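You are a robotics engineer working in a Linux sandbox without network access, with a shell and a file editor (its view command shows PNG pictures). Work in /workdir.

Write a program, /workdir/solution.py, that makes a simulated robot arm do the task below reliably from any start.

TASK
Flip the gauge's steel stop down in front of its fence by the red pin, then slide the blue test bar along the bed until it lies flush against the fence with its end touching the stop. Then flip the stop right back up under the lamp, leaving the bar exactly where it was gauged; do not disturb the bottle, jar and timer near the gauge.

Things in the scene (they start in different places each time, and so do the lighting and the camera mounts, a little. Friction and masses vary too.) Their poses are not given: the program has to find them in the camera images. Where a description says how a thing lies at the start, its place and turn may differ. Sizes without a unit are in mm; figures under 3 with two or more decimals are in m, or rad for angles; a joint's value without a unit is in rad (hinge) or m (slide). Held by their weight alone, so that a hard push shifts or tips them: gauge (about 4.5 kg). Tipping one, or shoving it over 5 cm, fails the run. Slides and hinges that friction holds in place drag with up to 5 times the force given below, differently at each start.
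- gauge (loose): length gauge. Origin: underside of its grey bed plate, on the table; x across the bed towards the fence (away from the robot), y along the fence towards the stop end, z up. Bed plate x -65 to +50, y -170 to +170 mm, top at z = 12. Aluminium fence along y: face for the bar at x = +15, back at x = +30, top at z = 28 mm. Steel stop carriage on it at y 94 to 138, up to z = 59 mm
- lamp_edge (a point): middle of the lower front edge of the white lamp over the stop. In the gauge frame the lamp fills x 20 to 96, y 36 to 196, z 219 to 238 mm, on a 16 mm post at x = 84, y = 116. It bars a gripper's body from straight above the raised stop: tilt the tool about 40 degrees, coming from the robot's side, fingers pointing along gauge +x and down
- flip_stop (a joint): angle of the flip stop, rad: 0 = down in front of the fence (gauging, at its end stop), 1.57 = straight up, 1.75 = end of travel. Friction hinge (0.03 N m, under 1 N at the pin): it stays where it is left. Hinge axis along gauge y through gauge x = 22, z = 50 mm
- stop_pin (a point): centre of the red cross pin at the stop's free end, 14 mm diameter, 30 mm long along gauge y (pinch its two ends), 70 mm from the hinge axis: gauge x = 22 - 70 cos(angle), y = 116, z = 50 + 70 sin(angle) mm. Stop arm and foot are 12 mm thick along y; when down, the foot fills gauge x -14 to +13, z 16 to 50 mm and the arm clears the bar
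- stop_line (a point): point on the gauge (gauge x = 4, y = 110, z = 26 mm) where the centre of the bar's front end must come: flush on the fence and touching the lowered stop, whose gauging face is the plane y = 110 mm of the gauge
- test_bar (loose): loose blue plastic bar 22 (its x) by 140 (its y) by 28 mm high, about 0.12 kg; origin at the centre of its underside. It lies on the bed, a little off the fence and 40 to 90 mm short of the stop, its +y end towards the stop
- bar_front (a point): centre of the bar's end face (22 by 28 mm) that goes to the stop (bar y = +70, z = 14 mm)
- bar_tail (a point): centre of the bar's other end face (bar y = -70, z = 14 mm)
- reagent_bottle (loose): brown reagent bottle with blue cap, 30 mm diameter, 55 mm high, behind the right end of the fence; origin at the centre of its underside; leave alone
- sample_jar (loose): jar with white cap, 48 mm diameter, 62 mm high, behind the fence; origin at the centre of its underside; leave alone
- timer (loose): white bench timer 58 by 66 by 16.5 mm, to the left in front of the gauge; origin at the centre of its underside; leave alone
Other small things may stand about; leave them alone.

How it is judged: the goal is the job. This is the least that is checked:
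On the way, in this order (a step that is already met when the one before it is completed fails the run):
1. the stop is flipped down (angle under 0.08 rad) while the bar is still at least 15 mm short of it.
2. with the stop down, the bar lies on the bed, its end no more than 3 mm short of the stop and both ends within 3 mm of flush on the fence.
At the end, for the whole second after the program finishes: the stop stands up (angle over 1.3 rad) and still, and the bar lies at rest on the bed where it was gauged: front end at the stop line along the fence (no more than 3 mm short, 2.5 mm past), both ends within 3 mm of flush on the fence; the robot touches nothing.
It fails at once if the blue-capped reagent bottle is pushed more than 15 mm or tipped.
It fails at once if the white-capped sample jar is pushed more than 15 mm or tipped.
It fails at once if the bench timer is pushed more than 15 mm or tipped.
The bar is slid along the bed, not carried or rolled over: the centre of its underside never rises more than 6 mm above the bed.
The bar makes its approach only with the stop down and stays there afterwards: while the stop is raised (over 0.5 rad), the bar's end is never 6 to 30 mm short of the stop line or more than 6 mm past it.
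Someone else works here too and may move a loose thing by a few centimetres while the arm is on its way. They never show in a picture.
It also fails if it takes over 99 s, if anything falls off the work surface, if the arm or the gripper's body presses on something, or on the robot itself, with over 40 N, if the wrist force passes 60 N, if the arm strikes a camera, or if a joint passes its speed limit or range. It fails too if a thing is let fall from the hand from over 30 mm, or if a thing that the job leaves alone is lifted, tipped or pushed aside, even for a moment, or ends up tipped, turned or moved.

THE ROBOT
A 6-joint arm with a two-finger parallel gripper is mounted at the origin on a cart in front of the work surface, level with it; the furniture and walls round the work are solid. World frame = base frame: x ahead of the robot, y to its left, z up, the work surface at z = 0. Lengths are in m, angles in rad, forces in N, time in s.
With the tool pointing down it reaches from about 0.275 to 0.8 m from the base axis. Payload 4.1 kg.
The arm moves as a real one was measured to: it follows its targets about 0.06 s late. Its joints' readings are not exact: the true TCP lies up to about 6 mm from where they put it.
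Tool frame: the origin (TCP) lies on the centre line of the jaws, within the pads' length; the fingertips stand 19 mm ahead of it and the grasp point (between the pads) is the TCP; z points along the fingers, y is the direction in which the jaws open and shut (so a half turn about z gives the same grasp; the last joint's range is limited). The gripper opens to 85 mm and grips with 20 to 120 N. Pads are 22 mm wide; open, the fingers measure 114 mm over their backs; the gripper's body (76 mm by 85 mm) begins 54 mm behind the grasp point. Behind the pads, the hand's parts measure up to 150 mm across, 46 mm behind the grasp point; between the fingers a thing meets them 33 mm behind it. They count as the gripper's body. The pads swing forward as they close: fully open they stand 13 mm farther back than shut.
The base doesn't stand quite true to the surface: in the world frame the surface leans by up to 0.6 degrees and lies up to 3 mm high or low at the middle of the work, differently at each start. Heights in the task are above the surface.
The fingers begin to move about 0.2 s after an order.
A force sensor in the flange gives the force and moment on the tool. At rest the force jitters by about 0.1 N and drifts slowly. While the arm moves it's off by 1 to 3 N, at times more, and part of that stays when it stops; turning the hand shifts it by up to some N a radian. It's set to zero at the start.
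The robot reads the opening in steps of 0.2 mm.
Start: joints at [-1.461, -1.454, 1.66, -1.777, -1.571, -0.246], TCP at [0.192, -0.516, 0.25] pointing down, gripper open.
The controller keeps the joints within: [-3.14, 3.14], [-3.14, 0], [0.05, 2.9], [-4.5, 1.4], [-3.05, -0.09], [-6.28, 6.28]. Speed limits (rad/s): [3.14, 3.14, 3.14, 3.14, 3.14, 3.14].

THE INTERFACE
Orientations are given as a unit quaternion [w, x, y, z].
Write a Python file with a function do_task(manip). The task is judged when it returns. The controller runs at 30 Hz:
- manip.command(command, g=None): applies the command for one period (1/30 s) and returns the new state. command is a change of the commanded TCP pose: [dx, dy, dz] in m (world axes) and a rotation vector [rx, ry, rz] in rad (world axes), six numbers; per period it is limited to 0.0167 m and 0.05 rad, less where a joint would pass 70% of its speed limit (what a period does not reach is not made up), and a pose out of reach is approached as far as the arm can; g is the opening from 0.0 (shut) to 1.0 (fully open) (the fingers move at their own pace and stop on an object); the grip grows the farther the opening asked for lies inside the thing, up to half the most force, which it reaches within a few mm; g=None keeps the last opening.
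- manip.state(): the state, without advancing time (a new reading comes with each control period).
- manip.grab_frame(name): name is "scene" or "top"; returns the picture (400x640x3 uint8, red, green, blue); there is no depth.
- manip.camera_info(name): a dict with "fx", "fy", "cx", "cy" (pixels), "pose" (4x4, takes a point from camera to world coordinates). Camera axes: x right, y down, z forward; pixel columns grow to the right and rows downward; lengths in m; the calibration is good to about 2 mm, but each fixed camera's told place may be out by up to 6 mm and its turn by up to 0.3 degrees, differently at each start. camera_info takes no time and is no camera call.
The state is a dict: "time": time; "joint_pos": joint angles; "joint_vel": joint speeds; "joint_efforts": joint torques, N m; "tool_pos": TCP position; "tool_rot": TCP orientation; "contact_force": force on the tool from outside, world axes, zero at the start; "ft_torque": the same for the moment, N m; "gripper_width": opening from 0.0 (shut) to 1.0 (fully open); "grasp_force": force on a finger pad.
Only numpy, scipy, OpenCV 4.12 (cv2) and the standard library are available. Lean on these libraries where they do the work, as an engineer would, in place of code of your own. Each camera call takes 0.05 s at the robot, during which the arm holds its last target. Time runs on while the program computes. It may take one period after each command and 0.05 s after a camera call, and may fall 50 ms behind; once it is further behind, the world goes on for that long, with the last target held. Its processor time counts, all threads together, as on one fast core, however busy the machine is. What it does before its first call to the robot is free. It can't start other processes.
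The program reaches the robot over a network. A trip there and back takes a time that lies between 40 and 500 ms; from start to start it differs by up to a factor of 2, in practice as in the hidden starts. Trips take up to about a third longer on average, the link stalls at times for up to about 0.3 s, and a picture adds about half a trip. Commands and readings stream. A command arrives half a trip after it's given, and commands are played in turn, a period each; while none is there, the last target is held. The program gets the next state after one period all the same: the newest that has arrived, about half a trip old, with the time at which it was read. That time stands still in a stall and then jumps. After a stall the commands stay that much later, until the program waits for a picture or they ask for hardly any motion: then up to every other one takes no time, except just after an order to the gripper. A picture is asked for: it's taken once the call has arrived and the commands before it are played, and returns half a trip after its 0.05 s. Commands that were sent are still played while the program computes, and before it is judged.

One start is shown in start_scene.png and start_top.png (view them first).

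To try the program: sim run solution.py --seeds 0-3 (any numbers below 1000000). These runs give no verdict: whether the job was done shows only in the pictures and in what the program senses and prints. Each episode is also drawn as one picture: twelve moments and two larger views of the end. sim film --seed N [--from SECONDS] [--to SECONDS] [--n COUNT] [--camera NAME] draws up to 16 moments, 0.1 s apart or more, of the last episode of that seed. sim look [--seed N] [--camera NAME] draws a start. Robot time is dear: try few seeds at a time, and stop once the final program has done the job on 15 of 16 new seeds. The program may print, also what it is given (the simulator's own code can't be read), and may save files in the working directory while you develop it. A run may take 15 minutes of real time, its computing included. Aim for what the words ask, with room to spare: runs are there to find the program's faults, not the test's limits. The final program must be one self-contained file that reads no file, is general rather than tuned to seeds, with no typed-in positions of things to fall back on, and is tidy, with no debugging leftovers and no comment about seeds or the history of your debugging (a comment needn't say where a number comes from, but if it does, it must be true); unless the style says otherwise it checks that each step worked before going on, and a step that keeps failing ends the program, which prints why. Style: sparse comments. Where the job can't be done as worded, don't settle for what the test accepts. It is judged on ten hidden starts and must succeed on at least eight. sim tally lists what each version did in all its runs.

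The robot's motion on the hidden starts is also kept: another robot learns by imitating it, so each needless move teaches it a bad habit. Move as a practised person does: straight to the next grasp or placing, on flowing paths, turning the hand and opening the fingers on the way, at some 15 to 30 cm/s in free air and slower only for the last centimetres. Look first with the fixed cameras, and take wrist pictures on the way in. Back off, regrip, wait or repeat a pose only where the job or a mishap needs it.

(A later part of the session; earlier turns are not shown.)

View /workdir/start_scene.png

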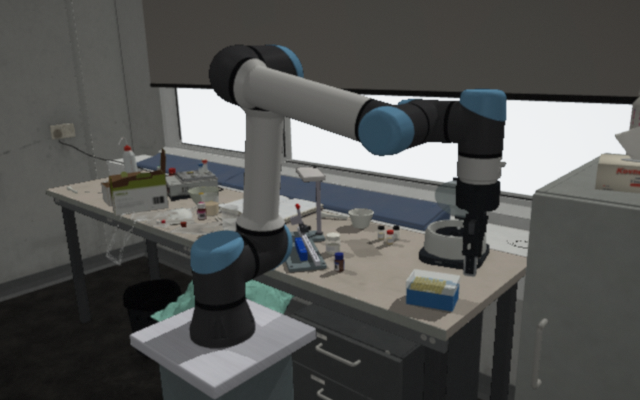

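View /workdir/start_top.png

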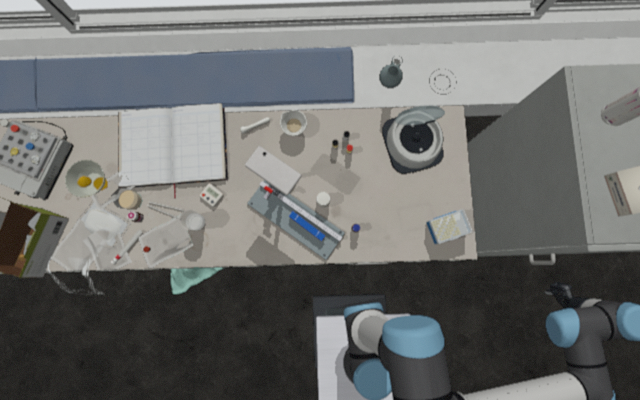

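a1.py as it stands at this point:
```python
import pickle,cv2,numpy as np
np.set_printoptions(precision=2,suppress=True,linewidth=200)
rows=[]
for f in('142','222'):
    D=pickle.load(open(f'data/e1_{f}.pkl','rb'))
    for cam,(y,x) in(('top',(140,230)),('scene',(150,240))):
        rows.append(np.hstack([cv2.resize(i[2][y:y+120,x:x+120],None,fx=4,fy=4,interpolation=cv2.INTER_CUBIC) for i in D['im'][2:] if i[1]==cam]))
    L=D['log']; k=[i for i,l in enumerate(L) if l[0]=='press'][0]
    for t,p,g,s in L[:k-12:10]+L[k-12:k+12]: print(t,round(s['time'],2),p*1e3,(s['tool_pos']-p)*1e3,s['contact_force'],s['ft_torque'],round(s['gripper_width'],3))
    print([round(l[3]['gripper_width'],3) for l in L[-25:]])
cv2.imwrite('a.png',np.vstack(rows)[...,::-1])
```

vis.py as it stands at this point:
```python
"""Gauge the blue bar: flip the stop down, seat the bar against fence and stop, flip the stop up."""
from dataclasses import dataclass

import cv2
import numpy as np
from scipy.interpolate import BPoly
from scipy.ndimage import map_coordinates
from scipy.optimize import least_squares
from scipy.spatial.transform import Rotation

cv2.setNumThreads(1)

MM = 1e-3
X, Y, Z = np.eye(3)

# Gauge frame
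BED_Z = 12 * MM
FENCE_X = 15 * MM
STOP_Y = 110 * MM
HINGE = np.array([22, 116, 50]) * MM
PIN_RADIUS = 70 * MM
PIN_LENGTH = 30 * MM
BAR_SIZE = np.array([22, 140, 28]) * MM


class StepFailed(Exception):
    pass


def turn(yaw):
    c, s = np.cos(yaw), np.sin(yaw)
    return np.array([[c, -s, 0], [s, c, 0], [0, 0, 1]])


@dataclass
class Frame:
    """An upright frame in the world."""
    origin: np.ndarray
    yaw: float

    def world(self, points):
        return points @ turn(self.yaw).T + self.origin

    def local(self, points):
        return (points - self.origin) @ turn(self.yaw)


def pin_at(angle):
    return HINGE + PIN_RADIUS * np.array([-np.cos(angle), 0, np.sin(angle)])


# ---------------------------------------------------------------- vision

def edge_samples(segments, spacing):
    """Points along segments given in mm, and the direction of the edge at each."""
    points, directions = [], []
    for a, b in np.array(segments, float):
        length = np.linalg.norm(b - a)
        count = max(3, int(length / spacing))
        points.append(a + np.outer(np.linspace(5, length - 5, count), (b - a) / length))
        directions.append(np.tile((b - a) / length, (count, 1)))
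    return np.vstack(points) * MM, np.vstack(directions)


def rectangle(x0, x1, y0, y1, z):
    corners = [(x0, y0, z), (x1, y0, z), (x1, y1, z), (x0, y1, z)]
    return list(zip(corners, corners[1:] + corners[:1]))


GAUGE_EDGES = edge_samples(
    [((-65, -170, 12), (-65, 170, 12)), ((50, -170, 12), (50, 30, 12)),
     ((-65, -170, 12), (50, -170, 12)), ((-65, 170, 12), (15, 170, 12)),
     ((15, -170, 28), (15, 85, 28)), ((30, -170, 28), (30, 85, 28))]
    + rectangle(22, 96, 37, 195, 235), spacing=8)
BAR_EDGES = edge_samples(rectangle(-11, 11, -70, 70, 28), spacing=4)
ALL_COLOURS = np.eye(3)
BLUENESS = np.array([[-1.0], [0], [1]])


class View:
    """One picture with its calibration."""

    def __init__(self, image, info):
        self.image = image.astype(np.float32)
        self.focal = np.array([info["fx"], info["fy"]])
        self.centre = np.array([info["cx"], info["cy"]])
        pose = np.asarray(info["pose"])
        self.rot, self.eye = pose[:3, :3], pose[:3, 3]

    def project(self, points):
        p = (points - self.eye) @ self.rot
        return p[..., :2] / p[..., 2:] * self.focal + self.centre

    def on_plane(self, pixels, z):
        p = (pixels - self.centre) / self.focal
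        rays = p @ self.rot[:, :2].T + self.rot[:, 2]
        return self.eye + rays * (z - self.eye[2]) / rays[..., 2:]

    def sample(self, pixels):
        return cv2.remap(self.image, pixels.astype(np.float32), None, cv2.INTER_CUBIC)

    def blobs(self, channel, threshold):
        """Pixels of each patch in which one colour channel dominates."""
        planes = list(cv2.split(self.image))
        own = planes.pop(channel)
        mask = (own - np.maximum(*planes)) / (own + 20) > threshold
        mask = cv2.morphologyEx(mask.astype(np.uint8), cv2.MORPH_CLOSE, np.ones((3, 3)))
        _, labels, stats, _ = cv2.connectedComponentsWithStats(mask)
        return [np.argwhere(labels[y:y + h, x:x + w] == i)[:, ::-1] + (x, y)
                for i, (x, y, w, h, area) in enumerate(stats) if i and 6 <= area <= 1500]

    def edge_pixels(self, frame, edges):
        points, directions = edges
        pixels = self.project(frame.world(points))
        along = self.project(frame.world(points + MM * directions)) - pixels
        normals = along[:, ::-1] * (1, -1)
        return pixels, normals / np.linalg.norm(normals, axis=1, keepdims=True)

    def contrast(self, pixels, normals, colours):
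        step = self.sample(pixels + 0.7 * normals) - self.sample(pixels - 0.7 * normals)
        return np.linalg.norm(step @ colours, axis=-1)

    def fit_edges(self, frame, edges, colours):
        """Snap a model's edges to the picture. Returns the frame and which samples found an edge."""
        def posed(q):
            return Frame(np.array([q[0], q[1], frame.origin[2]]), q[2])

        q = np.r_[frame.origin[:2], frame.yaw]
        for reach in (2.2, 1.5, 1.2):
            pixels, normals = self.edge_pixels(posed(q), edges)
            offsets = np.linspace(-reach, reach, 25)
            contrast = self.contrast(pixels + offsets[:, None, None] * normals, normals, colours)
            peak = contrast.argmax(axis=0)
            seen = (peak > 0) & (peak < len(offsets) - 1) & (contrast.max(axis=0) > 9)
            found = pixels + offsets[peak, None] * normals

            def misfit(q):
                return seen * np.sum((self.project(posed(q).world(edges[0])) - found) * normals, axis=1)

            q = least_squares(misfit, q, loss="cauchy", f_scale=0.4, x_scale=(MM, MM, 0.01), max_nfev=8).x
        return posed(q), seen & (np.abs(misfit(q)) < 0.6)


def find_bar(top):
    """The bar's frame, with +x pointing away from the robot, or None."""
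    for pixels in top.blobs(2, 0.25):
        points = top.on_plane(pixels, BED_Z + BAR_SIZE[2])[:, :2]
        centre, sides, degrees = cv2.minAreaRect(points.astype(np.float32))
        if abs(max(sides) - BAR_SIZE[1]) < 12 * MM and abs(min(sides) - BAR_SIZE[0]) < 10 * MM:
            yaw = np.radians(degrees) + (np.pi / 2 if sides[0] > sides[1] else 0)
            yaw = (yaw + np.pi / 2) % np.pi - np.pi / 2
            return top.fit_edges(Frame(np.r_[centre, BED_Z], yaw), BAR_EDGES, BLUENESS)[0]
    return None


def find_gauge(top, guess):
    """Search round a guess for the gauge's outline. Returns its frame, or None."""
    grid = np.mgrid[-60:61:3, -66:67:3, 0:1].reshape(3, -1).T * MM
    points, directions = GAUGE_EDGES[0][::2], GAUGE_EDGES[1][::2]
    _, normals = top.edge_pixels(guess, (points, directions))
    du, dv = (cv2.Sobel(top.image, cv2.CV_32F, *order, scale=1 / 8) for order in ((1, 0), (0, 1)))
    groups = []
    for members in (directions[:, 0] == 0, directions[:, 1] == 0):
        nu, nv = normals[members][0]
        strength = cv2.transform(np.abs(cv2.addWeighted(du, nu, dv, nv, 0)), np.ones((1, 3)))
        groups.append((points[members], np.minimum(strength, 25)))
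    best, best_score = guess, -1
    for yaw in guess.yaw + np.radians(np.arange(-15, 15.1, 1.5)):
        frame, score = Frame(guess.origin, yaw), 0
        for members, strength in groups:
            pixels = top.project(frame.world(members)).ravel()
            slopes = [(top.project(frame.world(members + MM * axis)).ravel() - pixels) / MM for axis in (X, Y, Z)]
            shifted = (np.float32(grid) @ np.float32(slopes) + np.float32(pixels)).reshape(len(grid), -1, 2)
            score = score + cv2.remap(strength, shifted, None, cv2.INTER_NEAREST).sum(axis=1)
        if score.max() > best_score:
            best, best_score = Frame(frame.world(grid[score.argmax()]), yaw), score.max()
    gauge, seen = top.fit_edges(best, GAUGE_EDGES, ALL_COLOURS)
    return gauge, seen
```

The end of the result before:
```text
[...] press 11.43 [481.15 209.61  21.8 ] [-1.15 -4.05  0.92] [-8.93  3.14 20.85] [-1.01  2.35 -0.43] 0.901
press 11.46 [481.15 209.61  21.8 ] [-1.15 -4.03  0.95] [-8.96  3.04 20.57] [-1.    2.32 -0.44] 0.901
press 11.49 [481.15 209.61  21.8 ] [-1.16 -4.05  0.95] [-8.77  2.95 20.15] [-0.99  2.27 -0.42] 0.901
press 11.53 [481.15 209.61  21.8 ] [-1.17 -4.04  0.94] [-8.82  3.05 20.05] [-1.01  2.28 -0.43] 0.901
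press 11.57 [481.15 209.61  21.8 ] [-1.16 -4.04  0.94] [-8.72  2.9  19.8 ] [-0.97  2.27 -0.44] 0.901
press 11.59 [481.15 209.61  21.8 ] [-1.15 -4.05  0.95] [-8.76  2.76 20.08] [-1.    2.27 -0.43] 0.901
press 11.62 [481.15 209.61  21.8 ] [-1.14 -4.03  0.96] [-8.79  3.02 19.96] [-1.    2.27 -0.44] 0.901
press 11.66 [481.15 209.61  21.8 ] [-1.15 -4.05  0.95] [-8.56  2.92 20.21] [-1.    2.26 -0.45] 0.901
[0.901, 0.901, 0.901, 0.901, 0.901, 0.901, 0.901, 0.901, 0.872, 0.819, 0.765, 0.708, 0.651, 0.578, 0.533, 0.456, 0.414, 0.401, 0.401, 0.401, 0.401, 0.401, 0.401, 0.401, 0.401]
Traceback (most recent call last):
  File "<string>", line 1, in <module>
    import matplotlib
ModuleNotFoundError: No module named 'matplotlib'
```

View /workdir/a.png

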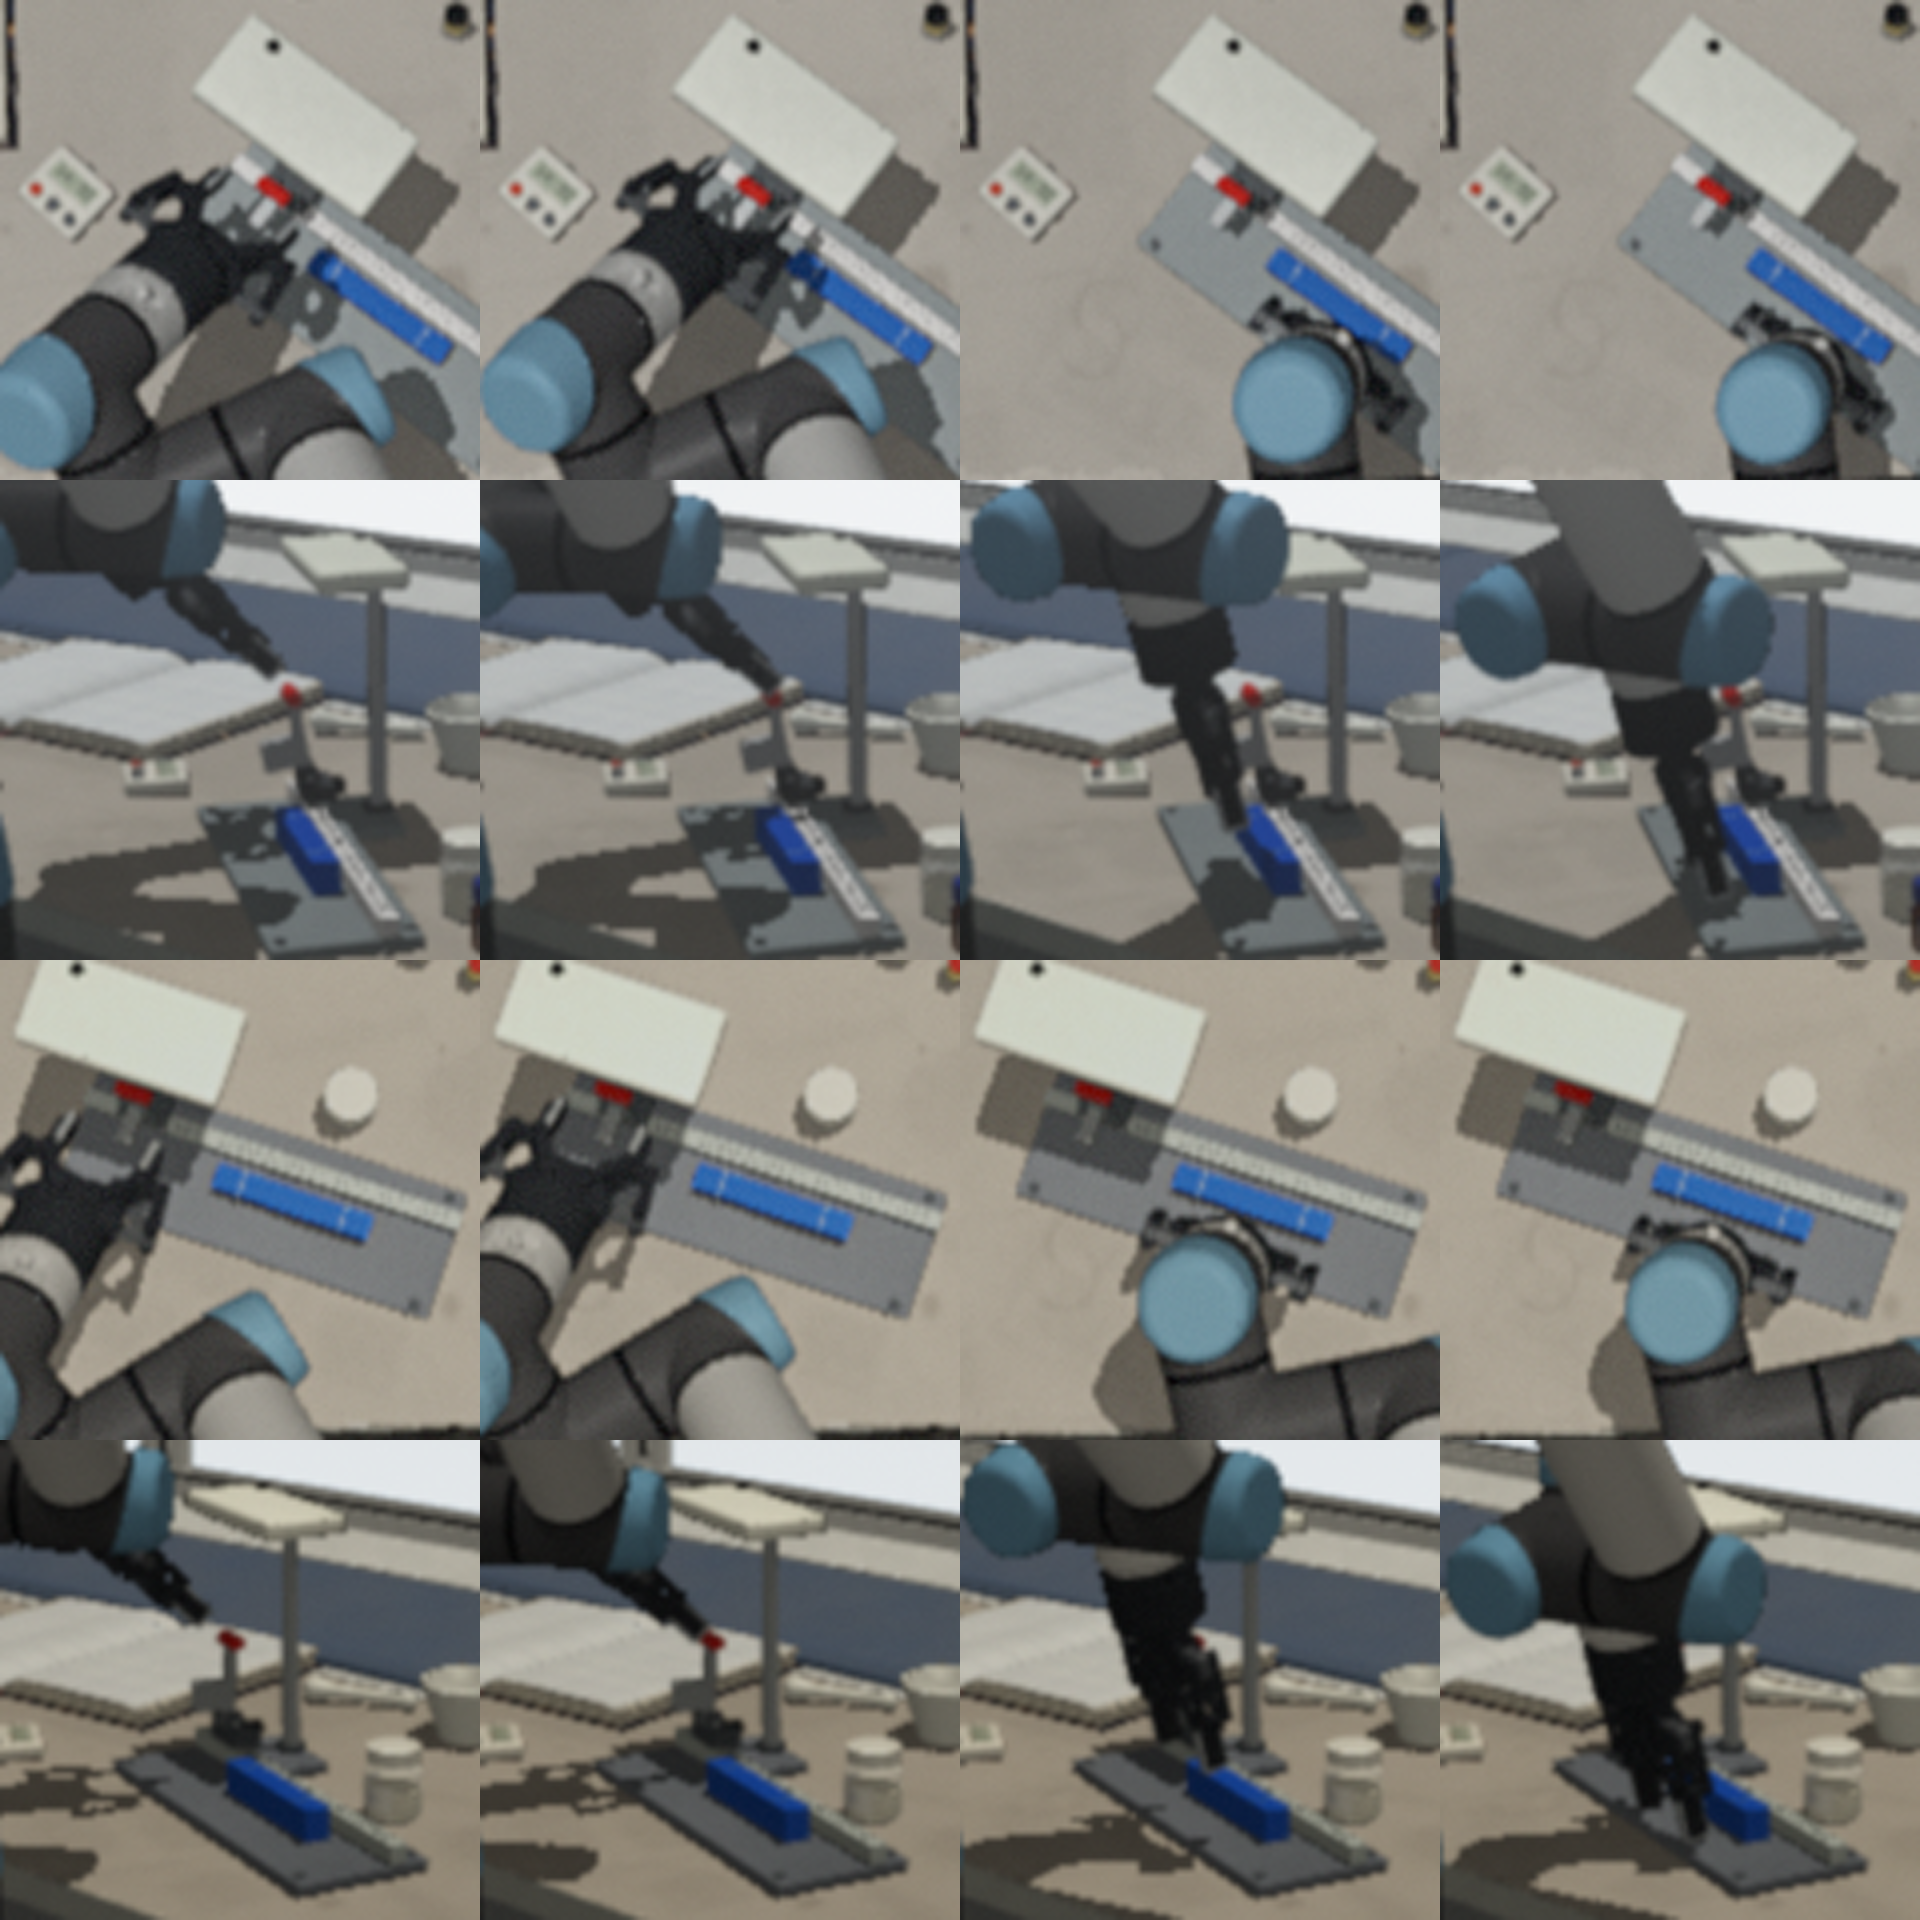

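```bash
cd /workdir; cat > a2.py <<'E'
from vis import *
import pickle
rows=[]
def rect(i,off):
    v=View(i[2],i[3]); s=i[4]; R=Rotation.from_quat(s['tool_rot'],scalar_first=True).as_matrix(); p=s['tool_pos']
    ax=R[:,2]; e=v.eye-(p-.17*ax); side=np.cross(ax,e); side/=np.linalg.norm(side); up=np.cross(side,ax)
    t,a=np.meshgrid(np.arange(-30,320,.25)*MM,np.arange(-60,60,.25)*MM)
    h=np.sqrt(np.maximum(.038**2-a**2,0))
    im=v.sample(v.project(p-t[...,None]*ax+a[...,None]*side+h[...,None]*up))
    im=(255*(im.clip(0,255)/255)**.7).astype(np.uint8)
    for k in range(0,320,20): cv2.line(im,((k+30)*4,230),((k+30)*4,250),(255,255,0)); cv2.putText(im,str(k),((k+30)*4-12,225),0,.4,(255,255,0))
    for k in(-37.5,37.5): im[int((k+60)*4),::6]=(255,0,0)
    return im
for f in('142','222'):
    D=pickle.load(open(f'data/e1_{f}.pkl','rb'))
    rows+=[rect(D['im'][2],0),rect(D['im'][1],0)]
cv2.imwrite('a.png',np.vstack(rows)[...,::-1])
E
python3 a2.py
```

View /workdir/a.png

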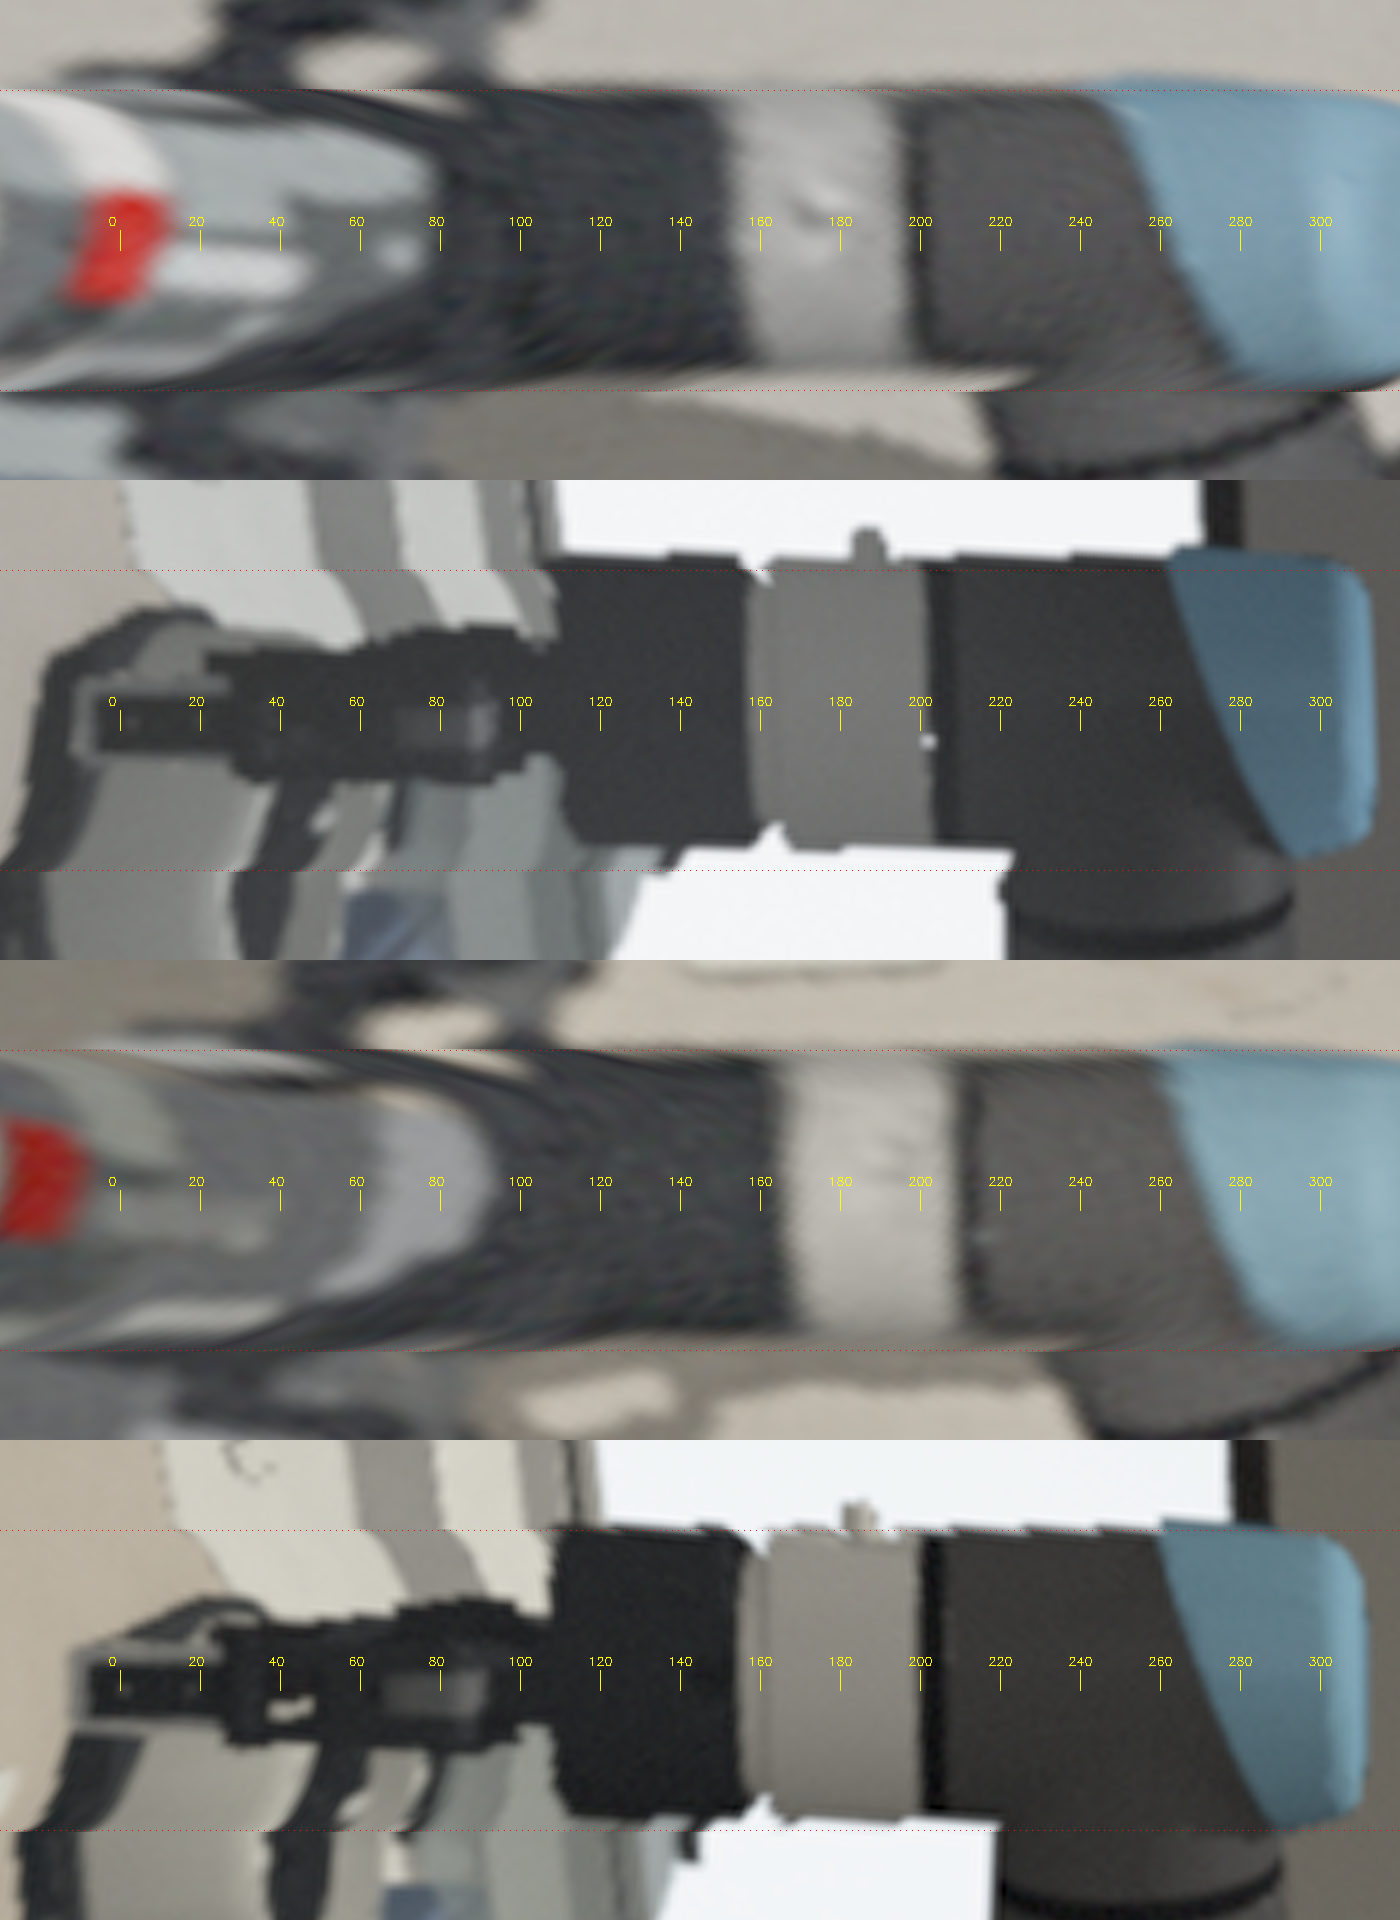

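```bash
cd /workdir; cat > solution.py <<'E'
"""Gauge the blue bar: flip the stop down, seat the bar against fence and stop, flip the stop up."""
from dataclasses import dataclass

import cv2
import numpy as np
from scipy.interpolate import BPoly
from scipy.optimize import least_squares
from scipy.spatial.transform import Rotation, Slerp

cv2.setNumThreads(1)

MM = 1e-3
PERIOD = 1 / 30
X, Y, Z = np.eye(3)
ATTEMPTS = 3

# The gauge, in its own frame
BED_Z = 12 * MM
FENCE_X = 15 * MM
STOP_Y = 110 * MM
HINGE = np.array([22, 116, 50]) * MM
STOP_ARM = 70 * MM
STOP_UP = 1.6
PIN_LENGTH = 30 * MM
BAR_WIDTH, BAR_LENGTH, BAR_HEIGHT = 22 * MM, 140 * MM, 28 * MM
BAR_SEAT = np.array([FENCE_X - BAR_WIDTH / 2, STOP_Y - BAR_LENGTH / 2, BED_Z])

# The hand
FULL_OPENING = 85 * MM
PAD_WIDTH = 22 * MM
WRIST_RADIUS = 36.5 * MM
WRIST_RING = (156 * MM, 201 * MM)  # edges of the light ring, behind the TCP

PIN_TILT = np.radians(42)
PIN_OPENING = 52 * MM
PIN_PINCH = 29 * MM  # a light pinch, in which the pin can turn
PUSH_TILT = np.radians(11)  # keeps the wrist clear of the lamp
PUSH_OPENING = 74 * MM
PUSH_TIP = 10 * MM  # fingertips ahead of the TCP at that opening
PUSH_HEIGHT = 11 * MM  # above the bed; lower than the fence, so that the bar cannot roll


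class StepFailed(Exception):
    pass


@dataclass
class Frame:
    """An upright frame in the world."""
    origin: np.ndarray
    yaw: float

    @property
    def axes(self):
        c, s = np.cos(self.yaw), np.sin(self.yaw)
        return np.array([[c, s, 0], [-s, c, 0], [0, 0, 1]])

    def world(self, points):
        return points @ self.axes + self.origin

    def local(self, points):
        return (points - self.origin) @ self.axes.T


def mm(*values):
    return np.array(values) * MM


def pin_at(angle):
    return HINGE + STOP_ARM * np.stack([-np.cos(angle), 0 * angle, np.sin(angle)], axis=-1)


def tool_rotation(yaw, tilt):
    """Jaws along the y axis of a frame with this yaw, fingers tilted from straight down towards its +x."""
    return Rotation.from_euler("ZYX", [yaw, -tilt, np.pi])


# ---------------------------------------------------------------- vision

def edge_samples(segments, spacing):
    """Points along segments given in mm, and the direction of the edge at each."""
    points, directions = [], []
    for a, b in np.array(segments, float):
        length = np.linalg.norm(b - a)
        count = int(length / spacing)
        points.append(a + np.outer(np.linspace(5, length - 5, count), (b - a) / length))
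        directions.append(np.tile((b - a) / length, (count, 1)))
    return np.vstack(points) * MM, np.vstack(directions)


def rectangle(x0, x1, y0, y1, z):
    corners = [(x0, y0, z), (x1, y0, z), (x1, y1, z), (x0, y1, z)]
    return list(zip(corners, corners[1:] + corners[:1]))


BED_OUTLINE = [((-65, -170, 12), (-65, 170, 12)), ((50, -170, 12), (50, 30, 12)),
               ((-65, -170, 12), (50, -170, 12)), ((-65, 170, 12), (15, 170, 12))]
FENCE_OUTLINE = [((15, -170, 28), (15, 85, 28)), ((30, -170, 28), (30, 85, 28))]
LAMP_OUTLINE = rectangle(22, 96, 37, 195, 235)
GAUGE_EDGES = edge_samples(BED_OUTLINE + FENCE_OUTLINE + LAMP_OUTLINE, spacing=8)
BAR_EDGES = edge_samples(rectangle(-11, 11, -70, 70, 28), spacing=4)
ALL_COLOURS = np.eye(3)
BLUENESS = np.array([[-1.0], [0], [1]])
RED, BLUE = 0, 2


class View:
    """One picture with its calibration, the camera's place corrected by an offset."""

    def __init__(self, image, info, offset):
        self.image = image.astype(np.float32)
        self.focal = np.array([info["fx"], info["fy"]])
        self.centre = np.array([info["cx"], info["cy"]])
        pose = np.asarray(info["pose"])
        self.rot, self.eye = pose[:3, :3], pose[:3, 3] + offset

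    def project(self, points):
        p = (points - self.eye) @ self.rot
        return p[..., :2] / p[..., 2:] * self.focal + self.centre

    def on_plane(self, pixels, z):
        rays = ((pixels - self.centre) / self.focal) @ self.rot[:, :2].T + self.rot[:, 2]
        return self.eye + rays * (z - self.eye[2]) / rays[..., 2:]

    def blobs(self, channel, threshold):
        """Pixels of each patch in which one colour channel dominates."""
        planes = list(cv2.split(self.image))
        own = planes.pop(channel)
        mask = (own - np.maximum(*planes)) / (own + 20) > threshold
        mask = cv2.morphologyEx(mask.astype(np.uint8), cv2.MORPH_CLOSE, np.ones((3, 3)))
        _, labels, stats, _ = cv2.connectedComponentsWithStats(mask)
        return [np.argwhere(labels[y:y + h, x:x + w] == i)[:, ::-1] + (x, y)
                for i, (x, y, w, h, area) in enumerate(stats) if i and 6 <= area <= 1500]

    def edge_pixels(self, frame, edges):
        points, directions = edges
        pixels = self.project(frame.world(points))
        along = self.project(frame.world(points + MM * directions)) - pixels
        normals = along[:, ::-1] * (1, -1)
        return pixels, normals / np.linalg.norm(normals, axis=1, keepdims=True)

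    def contrast(self, pixels, normals, colours):
        ahead, behind = (cv2.remap(self.image, np.float32(pixels + side * normals), None, cv2.INTER_CUBIC)
                         for side in (0.7, -0.7))
        return np.linalg.norm((ahead - behind) @ colours, axis=-1)

    def fit_edges(self, frame, edges, colours, may_turn=True):
        """Snap a model's edges to the picture. Returns its frame and the share of the edges that match."""
        def posed(q):
            return Frame(frame.origin + mm(q[0], q[1], 0), frame.yaw + (np.radians(q[2]) if may_turn else 0))

        def misfit(q):
            return seen * np.sum((self.project(posed(q).world(edges[0])) - found) * normals, axis=1)

        q = np.zeros(3 if may_turn else 2)
        for reach in (2.2, 1.5, 1.2):
            pixels, normals = self.edge_pixels(posed(q), edges)
            offsets = np.linspace(-reach, reach, 25)
            contrast = self.contrast(pixels + offsets[:, None, None] * normals, normals, colours)
            peak = contrast.argmax(axis=0)
            seen = (peak > 0) & (peak < len(offsets) - 1) & (contrast.max(axis=0) > 9)
            found = pixels + offsets[peak, None] * normals
            q = least_squares(misfit, q, loss="soft_l1", f_scale=0.3, max_nfev=8).x
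        return posed(q), np.mean(seen & (np.abs(misfit(q)) < 0.6))


def find_bar(view):
    """The bar's frame, with +x pointing away from the robot."""
    for threshold in (0.25, 0.18, 0.33):
        for pixels in view.blobs(BLUE, threshold):
            points = view.on_plane(pixels, BED_Z + BAR_HEIGHT)[:, :2]
            centre, sides, degrees = cv2.minAreaRect(np.float32(points))
            if abs(max(sides) - BAR_LENGTH) < 12 * MM and abs(min(sides) - BAR_WIDTH) < 10 * MM:
                yaw = np.radians(degrees + (90 if sides[0] > sides[1] else 0))
                guess = Frame(np.r_[centre, BED_Z], (yaw + np.pi / 2) % np.pi - np.pi / 2)
                bar, match = view.fit_edges(guess, BAR_EDGES, BLUENESS)
                if match > 0.5:
                    return bar
    raise StepFailed("the bar is not in sight")


def find_gauge(view, guess):
    """The gauge's frame, from a search for its outline round a guess."""
    shifts = np.mgrid[-60:61:3, -66:67:3, 0:1].reshape(3, -1).T.astype(np.float32)
    points, directions = GAUGE_EDGES[0][::2], GAUGE_EDGES[1][::2]
    _, normals = view.edge_pixels(guess, (points, directions))
    du, dv = (cv2.Sobel(view.image, cv2.CV_32F, *order, scale=1 / 8) for order in ((1, 0), (0, 1)))
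    groups = []
    for parallel in (directions[:, 0] == 0, directions[:, 1] == 0):
        nu, nv = normals[parallel][0]
        strength = cv2.transform(np.abs(cv2.addWeighted(du, nu, dv, nv, 0)), np.ones((1, 3)))
        groups.append((points[parallel], np.minimum(strength, 25)))
    best, best_score = guess, -1
    for yaw in guess.yaw + np.radians(np.arange(-15, 15.1, 1.5)):
        frame, score = Frame(guess.origin, yaw), 0
        for members, strength in groups:
            pixels = view.project(frame.world(members)).ravel()
            per_mm = [view.project(frame.world(members + MM * axis)).ravel() - pixels for axis in (X, Y, Z)]
            shifted = (shifts @ np.float32(per_mm) + np.float32(pixels)).reshape(len(shifts), -1, 2)
            score = score + cv2.remap(strength, shifted, None, cv2.INTER_NEAREST).sum(axis=1)
        if score.max() > best_score:
            best, best_score = Frame(frame.world(shifts[score.argmax()] * MM), yaw), score.max()
    gauge, match = view.fit_edges(best, GAUGE_EDGES, ALL_COLOURS)
    if match < 0.4:
        raise StepFailed("the gauge is not in sight")
    return gauge


def find_stop_angle(view, gauge):
    angles = np.linspace(0, 1.75, 351)
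    arc = view.project(gauge.world(pin_at(angles)))
    misses = [np.linalg.norm(arc - pixels.mean(axis=0), axis=1) for pixels in view.blobs(RED, 0.3)]
    miss = min(misses, key=np.min, default=np.inf)
    if np.min(miss) > 2.5:
        raise StepFailed("the red pin is not in sight")
    return angles[miss.argmin()]


def find_wrist_offset(view, position, rotation):
    """How far, in x and y, the picture shows the tilted wrist from where the arm reports it."""
    back = -rotation.apply(Z)
    side = np.cross(back, view.eye - position)
    side /= np.linalg.norm(side)
    facing = np.cross(side, back)
    samples = [(d * back + WRIST_RADIUS * (np.cos(a) * facing + np.sin(a) * side),
                np.cos(a) * side - np.sin(a) * facing)
               for d in WRIST_RING for a in np.linspace(-0.9, 0.9, 16)]
    samples += [(d * back + sign * WRIST_RADIUS * side, back)
                for d in np.r_[122:153:3, 204:220:3] * MM for sign in (-1, 1)]
    edges = tuple(np.array(column) for column in zip(*samples))
    shifts = np.mgrid[-20:21:2, -20:21:2, 0:1].reshape(3, -1).T * MM
    _, normals = view.edge_pixels(Frame(position, 0), edges)
    contrast = view.contrast(view.project(position + shifts[:, None] + edges[0]), normals, ALL_COLOURS)
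    guess = Frame(position + shifts[np.sqrt(contrast).sum(axis=1).argmax()], 0)
    wrist, match = view.fit_edges(guess, edges, ALL_COLOURS, may_turn=False)
    if match < 0.5:
        raise StepFailed("the wrist is not in sight")
    return wrist.origin - position


# ---------------------------------------------------------------- motion

def progress(cruise_time, speed_up=0.3, slow_down=0.45):
    """Share of a move done after each period, with a smooth start and end."""
    duration = max(cruise_time + (speed_up + slow_down) / 2, 0.4)
    t = np.arange(PERIOD / 2, duration, PERIOD)
    ramps = np.minimum([t / speed_up, (duration - t) / slow_down], 1)
    done = np.cumsum(np.prod(np.sin(ramps * np.pi / 2) ** 2, axis=0))
    return done / done[-1]


class Arm:
    """Keeps the commanded pose and moves it smoothly."""

    def __init__(self, manip):
        self.manip = manip
        self.state = manip.state()
        self.position = np.array(self.state["tool_pos"])
        self.rotation = Rotation.from_quat(np.roll(self.state["tool_rot"], -1))

    @property
    def force(self):
        return np.array(self.state["contact_force"])

    @property
    def lead(self):
        return self.position - self.state["tool_pos"]

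    @property
    def opening(self):
        return self.state["gripper_width"] * FULL_OPENING

    def step(self, position, rotation=None, opening=None):
        rotation = self.rotation if rotation is None else rotation
        change = np.r_[position - self.position, (rotation * self.rotation.inv()).as_rotvec()]
        self.state = self.manip.command(change, None if opening is None else opening / FULL_OPENING)
        self.position, self.rotation = position, rotation

    def wait_for(self, condition, complaint):
        for _ in range(60):
            if condition():
                return
            self.step(self.position)
        raise StepFailed(complaint)

    def settle(self):
        self.wait_for(lambda: np.linalg.norm(self.lead) < 0.6 * MM, "the arm did not reach its target")

    def move(self, *points, rotation=None, opening=None, speed=0.25, max_force=20):
        """Follow the Bezier curve that starts here and has these further control points."""
        rotation = self.rotation if rotation is None else rotation
        curve = BPoly(np.array([self.position, *points])[:, None], [0, 1])
        u = np.linspace(0, 1, 200)
        distance = np.r_[0, np.cumsum(np.linalg.norm(np.diff(curve(u), axis=0), axis=1))]
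        shares = progress(max(distance[-1] / speed, (rotation * self.rotation.inv()).magnitude() / 0.8))
        positions = curve(np.interp(shares * distance[-1], distance, u))
        rotations = Slerp([0, 1], Rotation.concatenate([self.rotation, rotation]))(shares)
        free = self.force
        for i, position in enumerate(positions):
            self.step(position, rotations[i], opening)
            if np.linalg.norm(self.force - free) > max_force:
                raise StepFailed("the hand ran into something")

    def touch(self, direction, reach, force=3.0):
        """Creep on until something resists, and rest lightly there. Returns whether it did."""
        start, free = self.position, self.force
        for _ in range(150):
            if (free - self.force) @ direction > force:
                self.step(self.position - (self.lead @ direction + 0.2 * MM) * direction)
                return True
            if (self.position - start) @ direction > reach:
                break
            # The readings are late: the target may run only a little ahead of them.
            advance = np.clip(1.0 * MM - self.lead @ direction, 0, 0.22 * MM)
            self.step(self.position + advance * direction)
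        return False


# ---------------------------------------------------------------- the job

def cradle(bar):
    """Tool pose with one fingertip on the middle of the bar's tail and the other midway along its near side."""
    rotation = tool_rotation(bar.yaw + np.arcsin(BAR_WIDTH / 2 / PUSH_OPENING), PUSH_TILT)
    tail_tip = rotation.apply([PAD_WIDTH / 2, PUSH_OPENING / 2, PUSH_TIP])
    return bar.world(np.array([0, -BAR_LENGTH / 2, PUSH_HEIGHT])) - tail_tip, rotation


class Job:
    def __init__(self, manip):
        self.manip = manip
        self.arm = Arm(manip)
        self.camera_offset = np.zeros(3)
        self.gauge = self.bar = self.stop_angle = None

    def look(self, calibrate=False):
        """Find gauge, bar and stop; if asked, first align the camera with the arm by the wrist."""
        self.arm.settle()
        view = View(self.manip.grab_frame("top"), self.manip.camera_info("top"), self.camera_offset)
        if calibrate:
            error = find_wrist_offset(view, self.arm.position, self.arm.rotation)
            self.camera_offset -= error
            view.eye -= error
        self.bar = find_bar(view)
        self.gauge = find_gauge(view, self.gauge or Frame(self.bar.world(mm(5, 25, -12)), self.bar.yaw))
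        self.stop_angle = find_stop_angle(view, self.gauge)

    def bar_gaps(self):
        """Gaps from the bar's front end to the stop line, and from its two ends to the fence."""
        front, tail = self.gauge.local(self.bar.world(np.outer([0.5, -0.5], BAR_LENGTH * Y)))
        return np.array([STOP_Y - front[1], BAR_SEAT[0] - front[0], BAR_SEAT[0] - tail[0]])

    def check_bar(self):
        gaps = self.bar_gaps()
        if np.abs(gaps).max() > 3.5 * MM:
            raise StepFailed(f"the bar is off its seat (stop, front, tail: {np.round(gaps / MM, 1)} mm)")

    def pin_pose(self):
        """The pin's place, the tool's rotation for pinching it, and the way back along the tool."""
        rotation = tool_rotation(self.gauge.yaw, PIN_TILT)
        return self.gauge.world(pin_at(self.stop_angle)), rotation, -rotation.apply(Z)

    def pinch_pin(self):
        arm, along = self.arm, self.gauge.axes[1]
        pin, rotation, back = self.pin_pose()
        arm.move(pin + 30 * MM * back, pin, rotation=rotation, opening=PIN_OPENING, speed=0.15)
        arm.step(arm.position, opening=PIN_LENGTH + 7 * MM)
        arm.settle()
        free = arm.force
        for opening in np.r_[np.linspace(PIN_LENGTH + 6 * MM, PIN_PINCH, 10), [PIN_PINCH] * 11]:
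            arm.step(arm.position + 0.015 * MM * ((arm.force - free) @ along) * along, opening=opening)
        arm.wait_for(lambda: arm.state["grasp_force"] > 3, "the fingers missed the pin")
        return free

    def swing_stop(self, target, free):
        """Lead the pinched pin round the hinge, giving way to forces across its path."""
        arm, angle = self.arm, self.stop_angle
        for new in angle + (target - angle) * progress(abs(target - angle) * STOP_ARM / 0.1):
            chord = (pin_at(new) - pin_at(angle)) @ self.gauge.axes
            across = np.array([(pin_at(new) - HINGE) / STOP_ARM, Y]) @ self.gauge.axes
            load = arm.force - free
            if np.linalg.norm(load) > 30:
                raise StepFailed("the stop is jammed")
            arm.step(arm.position + chord + 0.005 * MM * (across @ load) @ across)
            angle = new
        arm.settle()

    def release_pin(self):
        self.arm.step(self.arm.position, opening=PIN_OPENING)
        self.arm.wait_for(lambda: self.arm.opening > PIN_LENGTH + 4 * MM, "the fingers did not open")

    def reach_pin(self):
        pin, rotation, back = self.pin_pose()
        self.arm.move(pin + mm(-150, -30, 110) @ self.gauge.axes, pin + 60 * MM * back,
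                      rotation=rotation, opening=PIN_OPENING, speed=0.3)
        self.look(calibrate=True)

    def lower_stop(self):
        arm = self.arm
        self.swing_stop(0.04, self.pinch_pin())
        if not arm.touch(-Z, 10 * MM, force=4):
            raise StepFailed("the stop did not come to its end stop")
        self.release_pin()
        position, _ = cradle(self.bar)
        hover = position + mm(-22, -8, 38) @ self.gauge.axes
        arm.move(arm.position + mm(-35, 0, 45) @ self.gauge.axes, arm.position + mm(-20, -20, 60) @ self.gauge.axes,
                 hover + 20 * MM * Z, hover, rotation=tool_rotation(self.bar.yaw + 0.1, 2 * PUSH_TILT),
                 opening=PUSH_OPENING)
        self.look()
        if self.stop_angle > 0.3:
            raise StepFailed("the stop is not down")

    def seat_bar(self):
        arm, axes = self.arm, self.gauge.axes
        position, rotation = cradle(self.bar)
        behind = position + mm(-7, -8, 0) @ axes
        free = arm.force
        arm.move(behind + 25 * MM * Z, behind, rotation=rotation, opening=PUSH_OPENING, speed=0.12)
        seat, rotation = cradle(Frame(self.gauge.world(BAR_SEAT), self.gauge.yaw))
        near = seat + mm(-3, -4, 0) @ axes
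        bend = near - 0.7 * ((near - behind) @ axes[1]) * axes[1]
        arm.move(bend, near, rotation=rotation, speed=0.09)
        arm.settle()
        if not arm.touch(axes[0], 9 * MM):
            raise StepFailed("the bar did not meet the fence")
        for _ in range(6):
            arm.step(arm.position + 0.15 * MM * axes[1])
        if not arm.touch(axes[1], 10 * MM):
            raise StepFailed("the bar did not meet the stop")
        self.stop_angle = 0.0
        pin, rotation, back = self.pin_pose()
        arm.move(arm.position + mm(-15, -12, 5) @ axes, arm.position + mm(-40, -10, 75) @ axes,
                 pin + 75 * MM * back, pin + 45 * MM * back, rotation=rotation, max_force=30)
        self.look()
        self.check_bar()
        self.stop_angle = 0.0

    def raise_stop(self):
        self.swing_stop(STOP_UP, self.pinch_pin())
        self.release_pin()
        self.arm.move(self.arm.position + 60 * MM * self.pin_pose()[2], speed=0.2)
        self.look()
        if self.stop_angle < 1.4:
            raise StepFailed("the stop is not up")


def do_task(manip):
    job = Job(manip)
    try:
        for step in (job.look, job.reach_pin, job.lower_stop, job.seat_bar, job.raise_stop, job.check_bar):
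            step()
    except StepFailed as failure:
        print(f"Giving up: {failure}")
E
cat > wrap.txt <<'E'

import pickle, sys
_do=do_task
def do_task(m):
    np.set_printoptions(precision=1,suppress=True,linewidth=200)
    D={'log':[],'im':[],'look':[]}; J={}
    class M:
        state=staticmethod(m.state); camera_info=staticmethod(m.camera_info)
        def grab_frame(s,n):
            im=m.grab_frame(n); D['im'].append((im,m.camera_info(n),m.state())); return im
        def command(s,c,g=None):
            st=m.command(c,g); j=J['j']
            D['log'].append((sys._getframe(2).f_code.co_name,j.arm.position+c[:3],g,st)); return st
    ol,ot=Job.look,Arm.touch
    def look(s,*a,**k):
        J['j']=s; ol(s,*a,**k); g=s.gauge; D['look'].append((g.origin,g.yaw))
        print('t=%.1f gauge'%m.state()['time'],(g.origin-s.camera_offset)[:2]*1e3,'%.2f stop %.2f gaps'%(np.degrees(g.yaw),s.stop_angle),s.bar_gaps()*1e3,'cam',s.camera_offset[:2]*1e3)
    def touch(s,d,*a,**k):
        p=s.position; r=ot(s,d,*a,**k); print('   touch',r,'after %.1f'%((s.position-p)@d*1e3)); return r
    Job.look=look; Arm.touch=touch
    try: _do(M())
    finally:
        Job.look=ol; Arm.touch=ot
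        fn='data/r_%d_%d.pkl'%tuple(D['im'][0][1]['pose'][:2,3]*1e4); pickle.dump(D,open(fn,'wb')); print(fn)
E
cat > tr.py <<'E'
import pickle,sys,numpy as np
from solution import *
np.set_printoptions(precision=1,suppress=True,linewidth=200,floatmode='fixed')
D=pickle.load(open(sys.argv[1],'rb')); g=Frame(*D['look'][1]); L=D['log']
f0=[l[3]['contact_force'] for l in L if l[0]=='pinch_pin'][1]
t0,t1=map(float,sys.argv[2:4]); n=int(sys.argv[4])
for t,p,gr,s in L[::n]:
    if t0<s['time']<t1: print(t[:6],'%.2f'%s['time'],g.local(s['tool_pos'])*1e3,g.axes@(s['contact_force']-f0),'w%.1f g%.1f'%(s['gripper_width']*85,s['grasp_force']))
E
cat solution.py wrap.txt > dev.py; sim run dev.py --seeds 0-1
```

```text
seed 0: ran (21.27 s, 0.23 s of it while the program computed)
  peaks (forces smoothed over 0.04 s; joint_speed as a share of its limit): {'wrist_N': 11.84, 'joint_speed': 0.4}
  printed:
    t=0.2 gauge [502.3 143.4] -37.08 stop 1.44 gaps [44.2  8.6  6. ] cam [0. 0.]
    t=3.9 gauge [502.2 142.7] -37.00 stop 1.44 gaps [44.3  9.3  6.4] cam [-4.6  1.1]
       touch True after 3.8
    t=10.3 gauge [501.8 142.4] -37.02 stop 0.10 gaps [44.1  8.9  6.4] cam [-4.6  1.1]
       touch True after 2.6
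       touch True after 6.2
    t=15.6 gauge [501.8 142.3] -37.12 stop 0.09 gaps [-0.1  0.3  1.2] cam [-4.6  1.1]
    t=19.9 gauge [501.3 140.9] -36.90 stop 1.56 gaps [-1.6  0.5  1.9] cam [-4.6  1.1]
    data/r_3622_1699.pkl
seed 1: ran (21.4 s, 0.28 s of it while the program computed)
  peaks (forces smoothed over 0.04 s; joint_speed as a share of its limit): {'wrist_N': 13.63, 'joint_speed': 0.4}
  printed:
    t=0.2 gauge [533.5 222.3] -19.93 stop 1.64 gaps [68.5 11.4 12.5] cam [0. 0.]
    t=4.0 gauge [533.6 222.5] -19.99 stop 1.63 gaps [68.8 11.5 12.4] cam [ 3.4 -3.7]
       touch True after 6.3
    t=10.7 gauge [533.6 222.3] -19.90 stop 0.00 gaps [68.6 11.6 12.6] cam [ 3.4 -3.7]
       touch True after 3.5
       touch True after 3.9
    t=15.9 gauge [533.6 222.3] -19.99 stop 0.03 gaps [0.2 0.5 1.6] cam [ 3.4 -3.7]
    t=20.1 gauge [533.8 222.5] -20.00 stop 1.55 gaps [0.2 0.9 1.6] cam [ 3.4 -3.7]
    data/r_3737_1681.pkl
seed 0 drawn, picture: /workdir/pics/film_12_0.png
seed 1 drawn, picture: /workdir/pics/film_12_1.png
2 run
```

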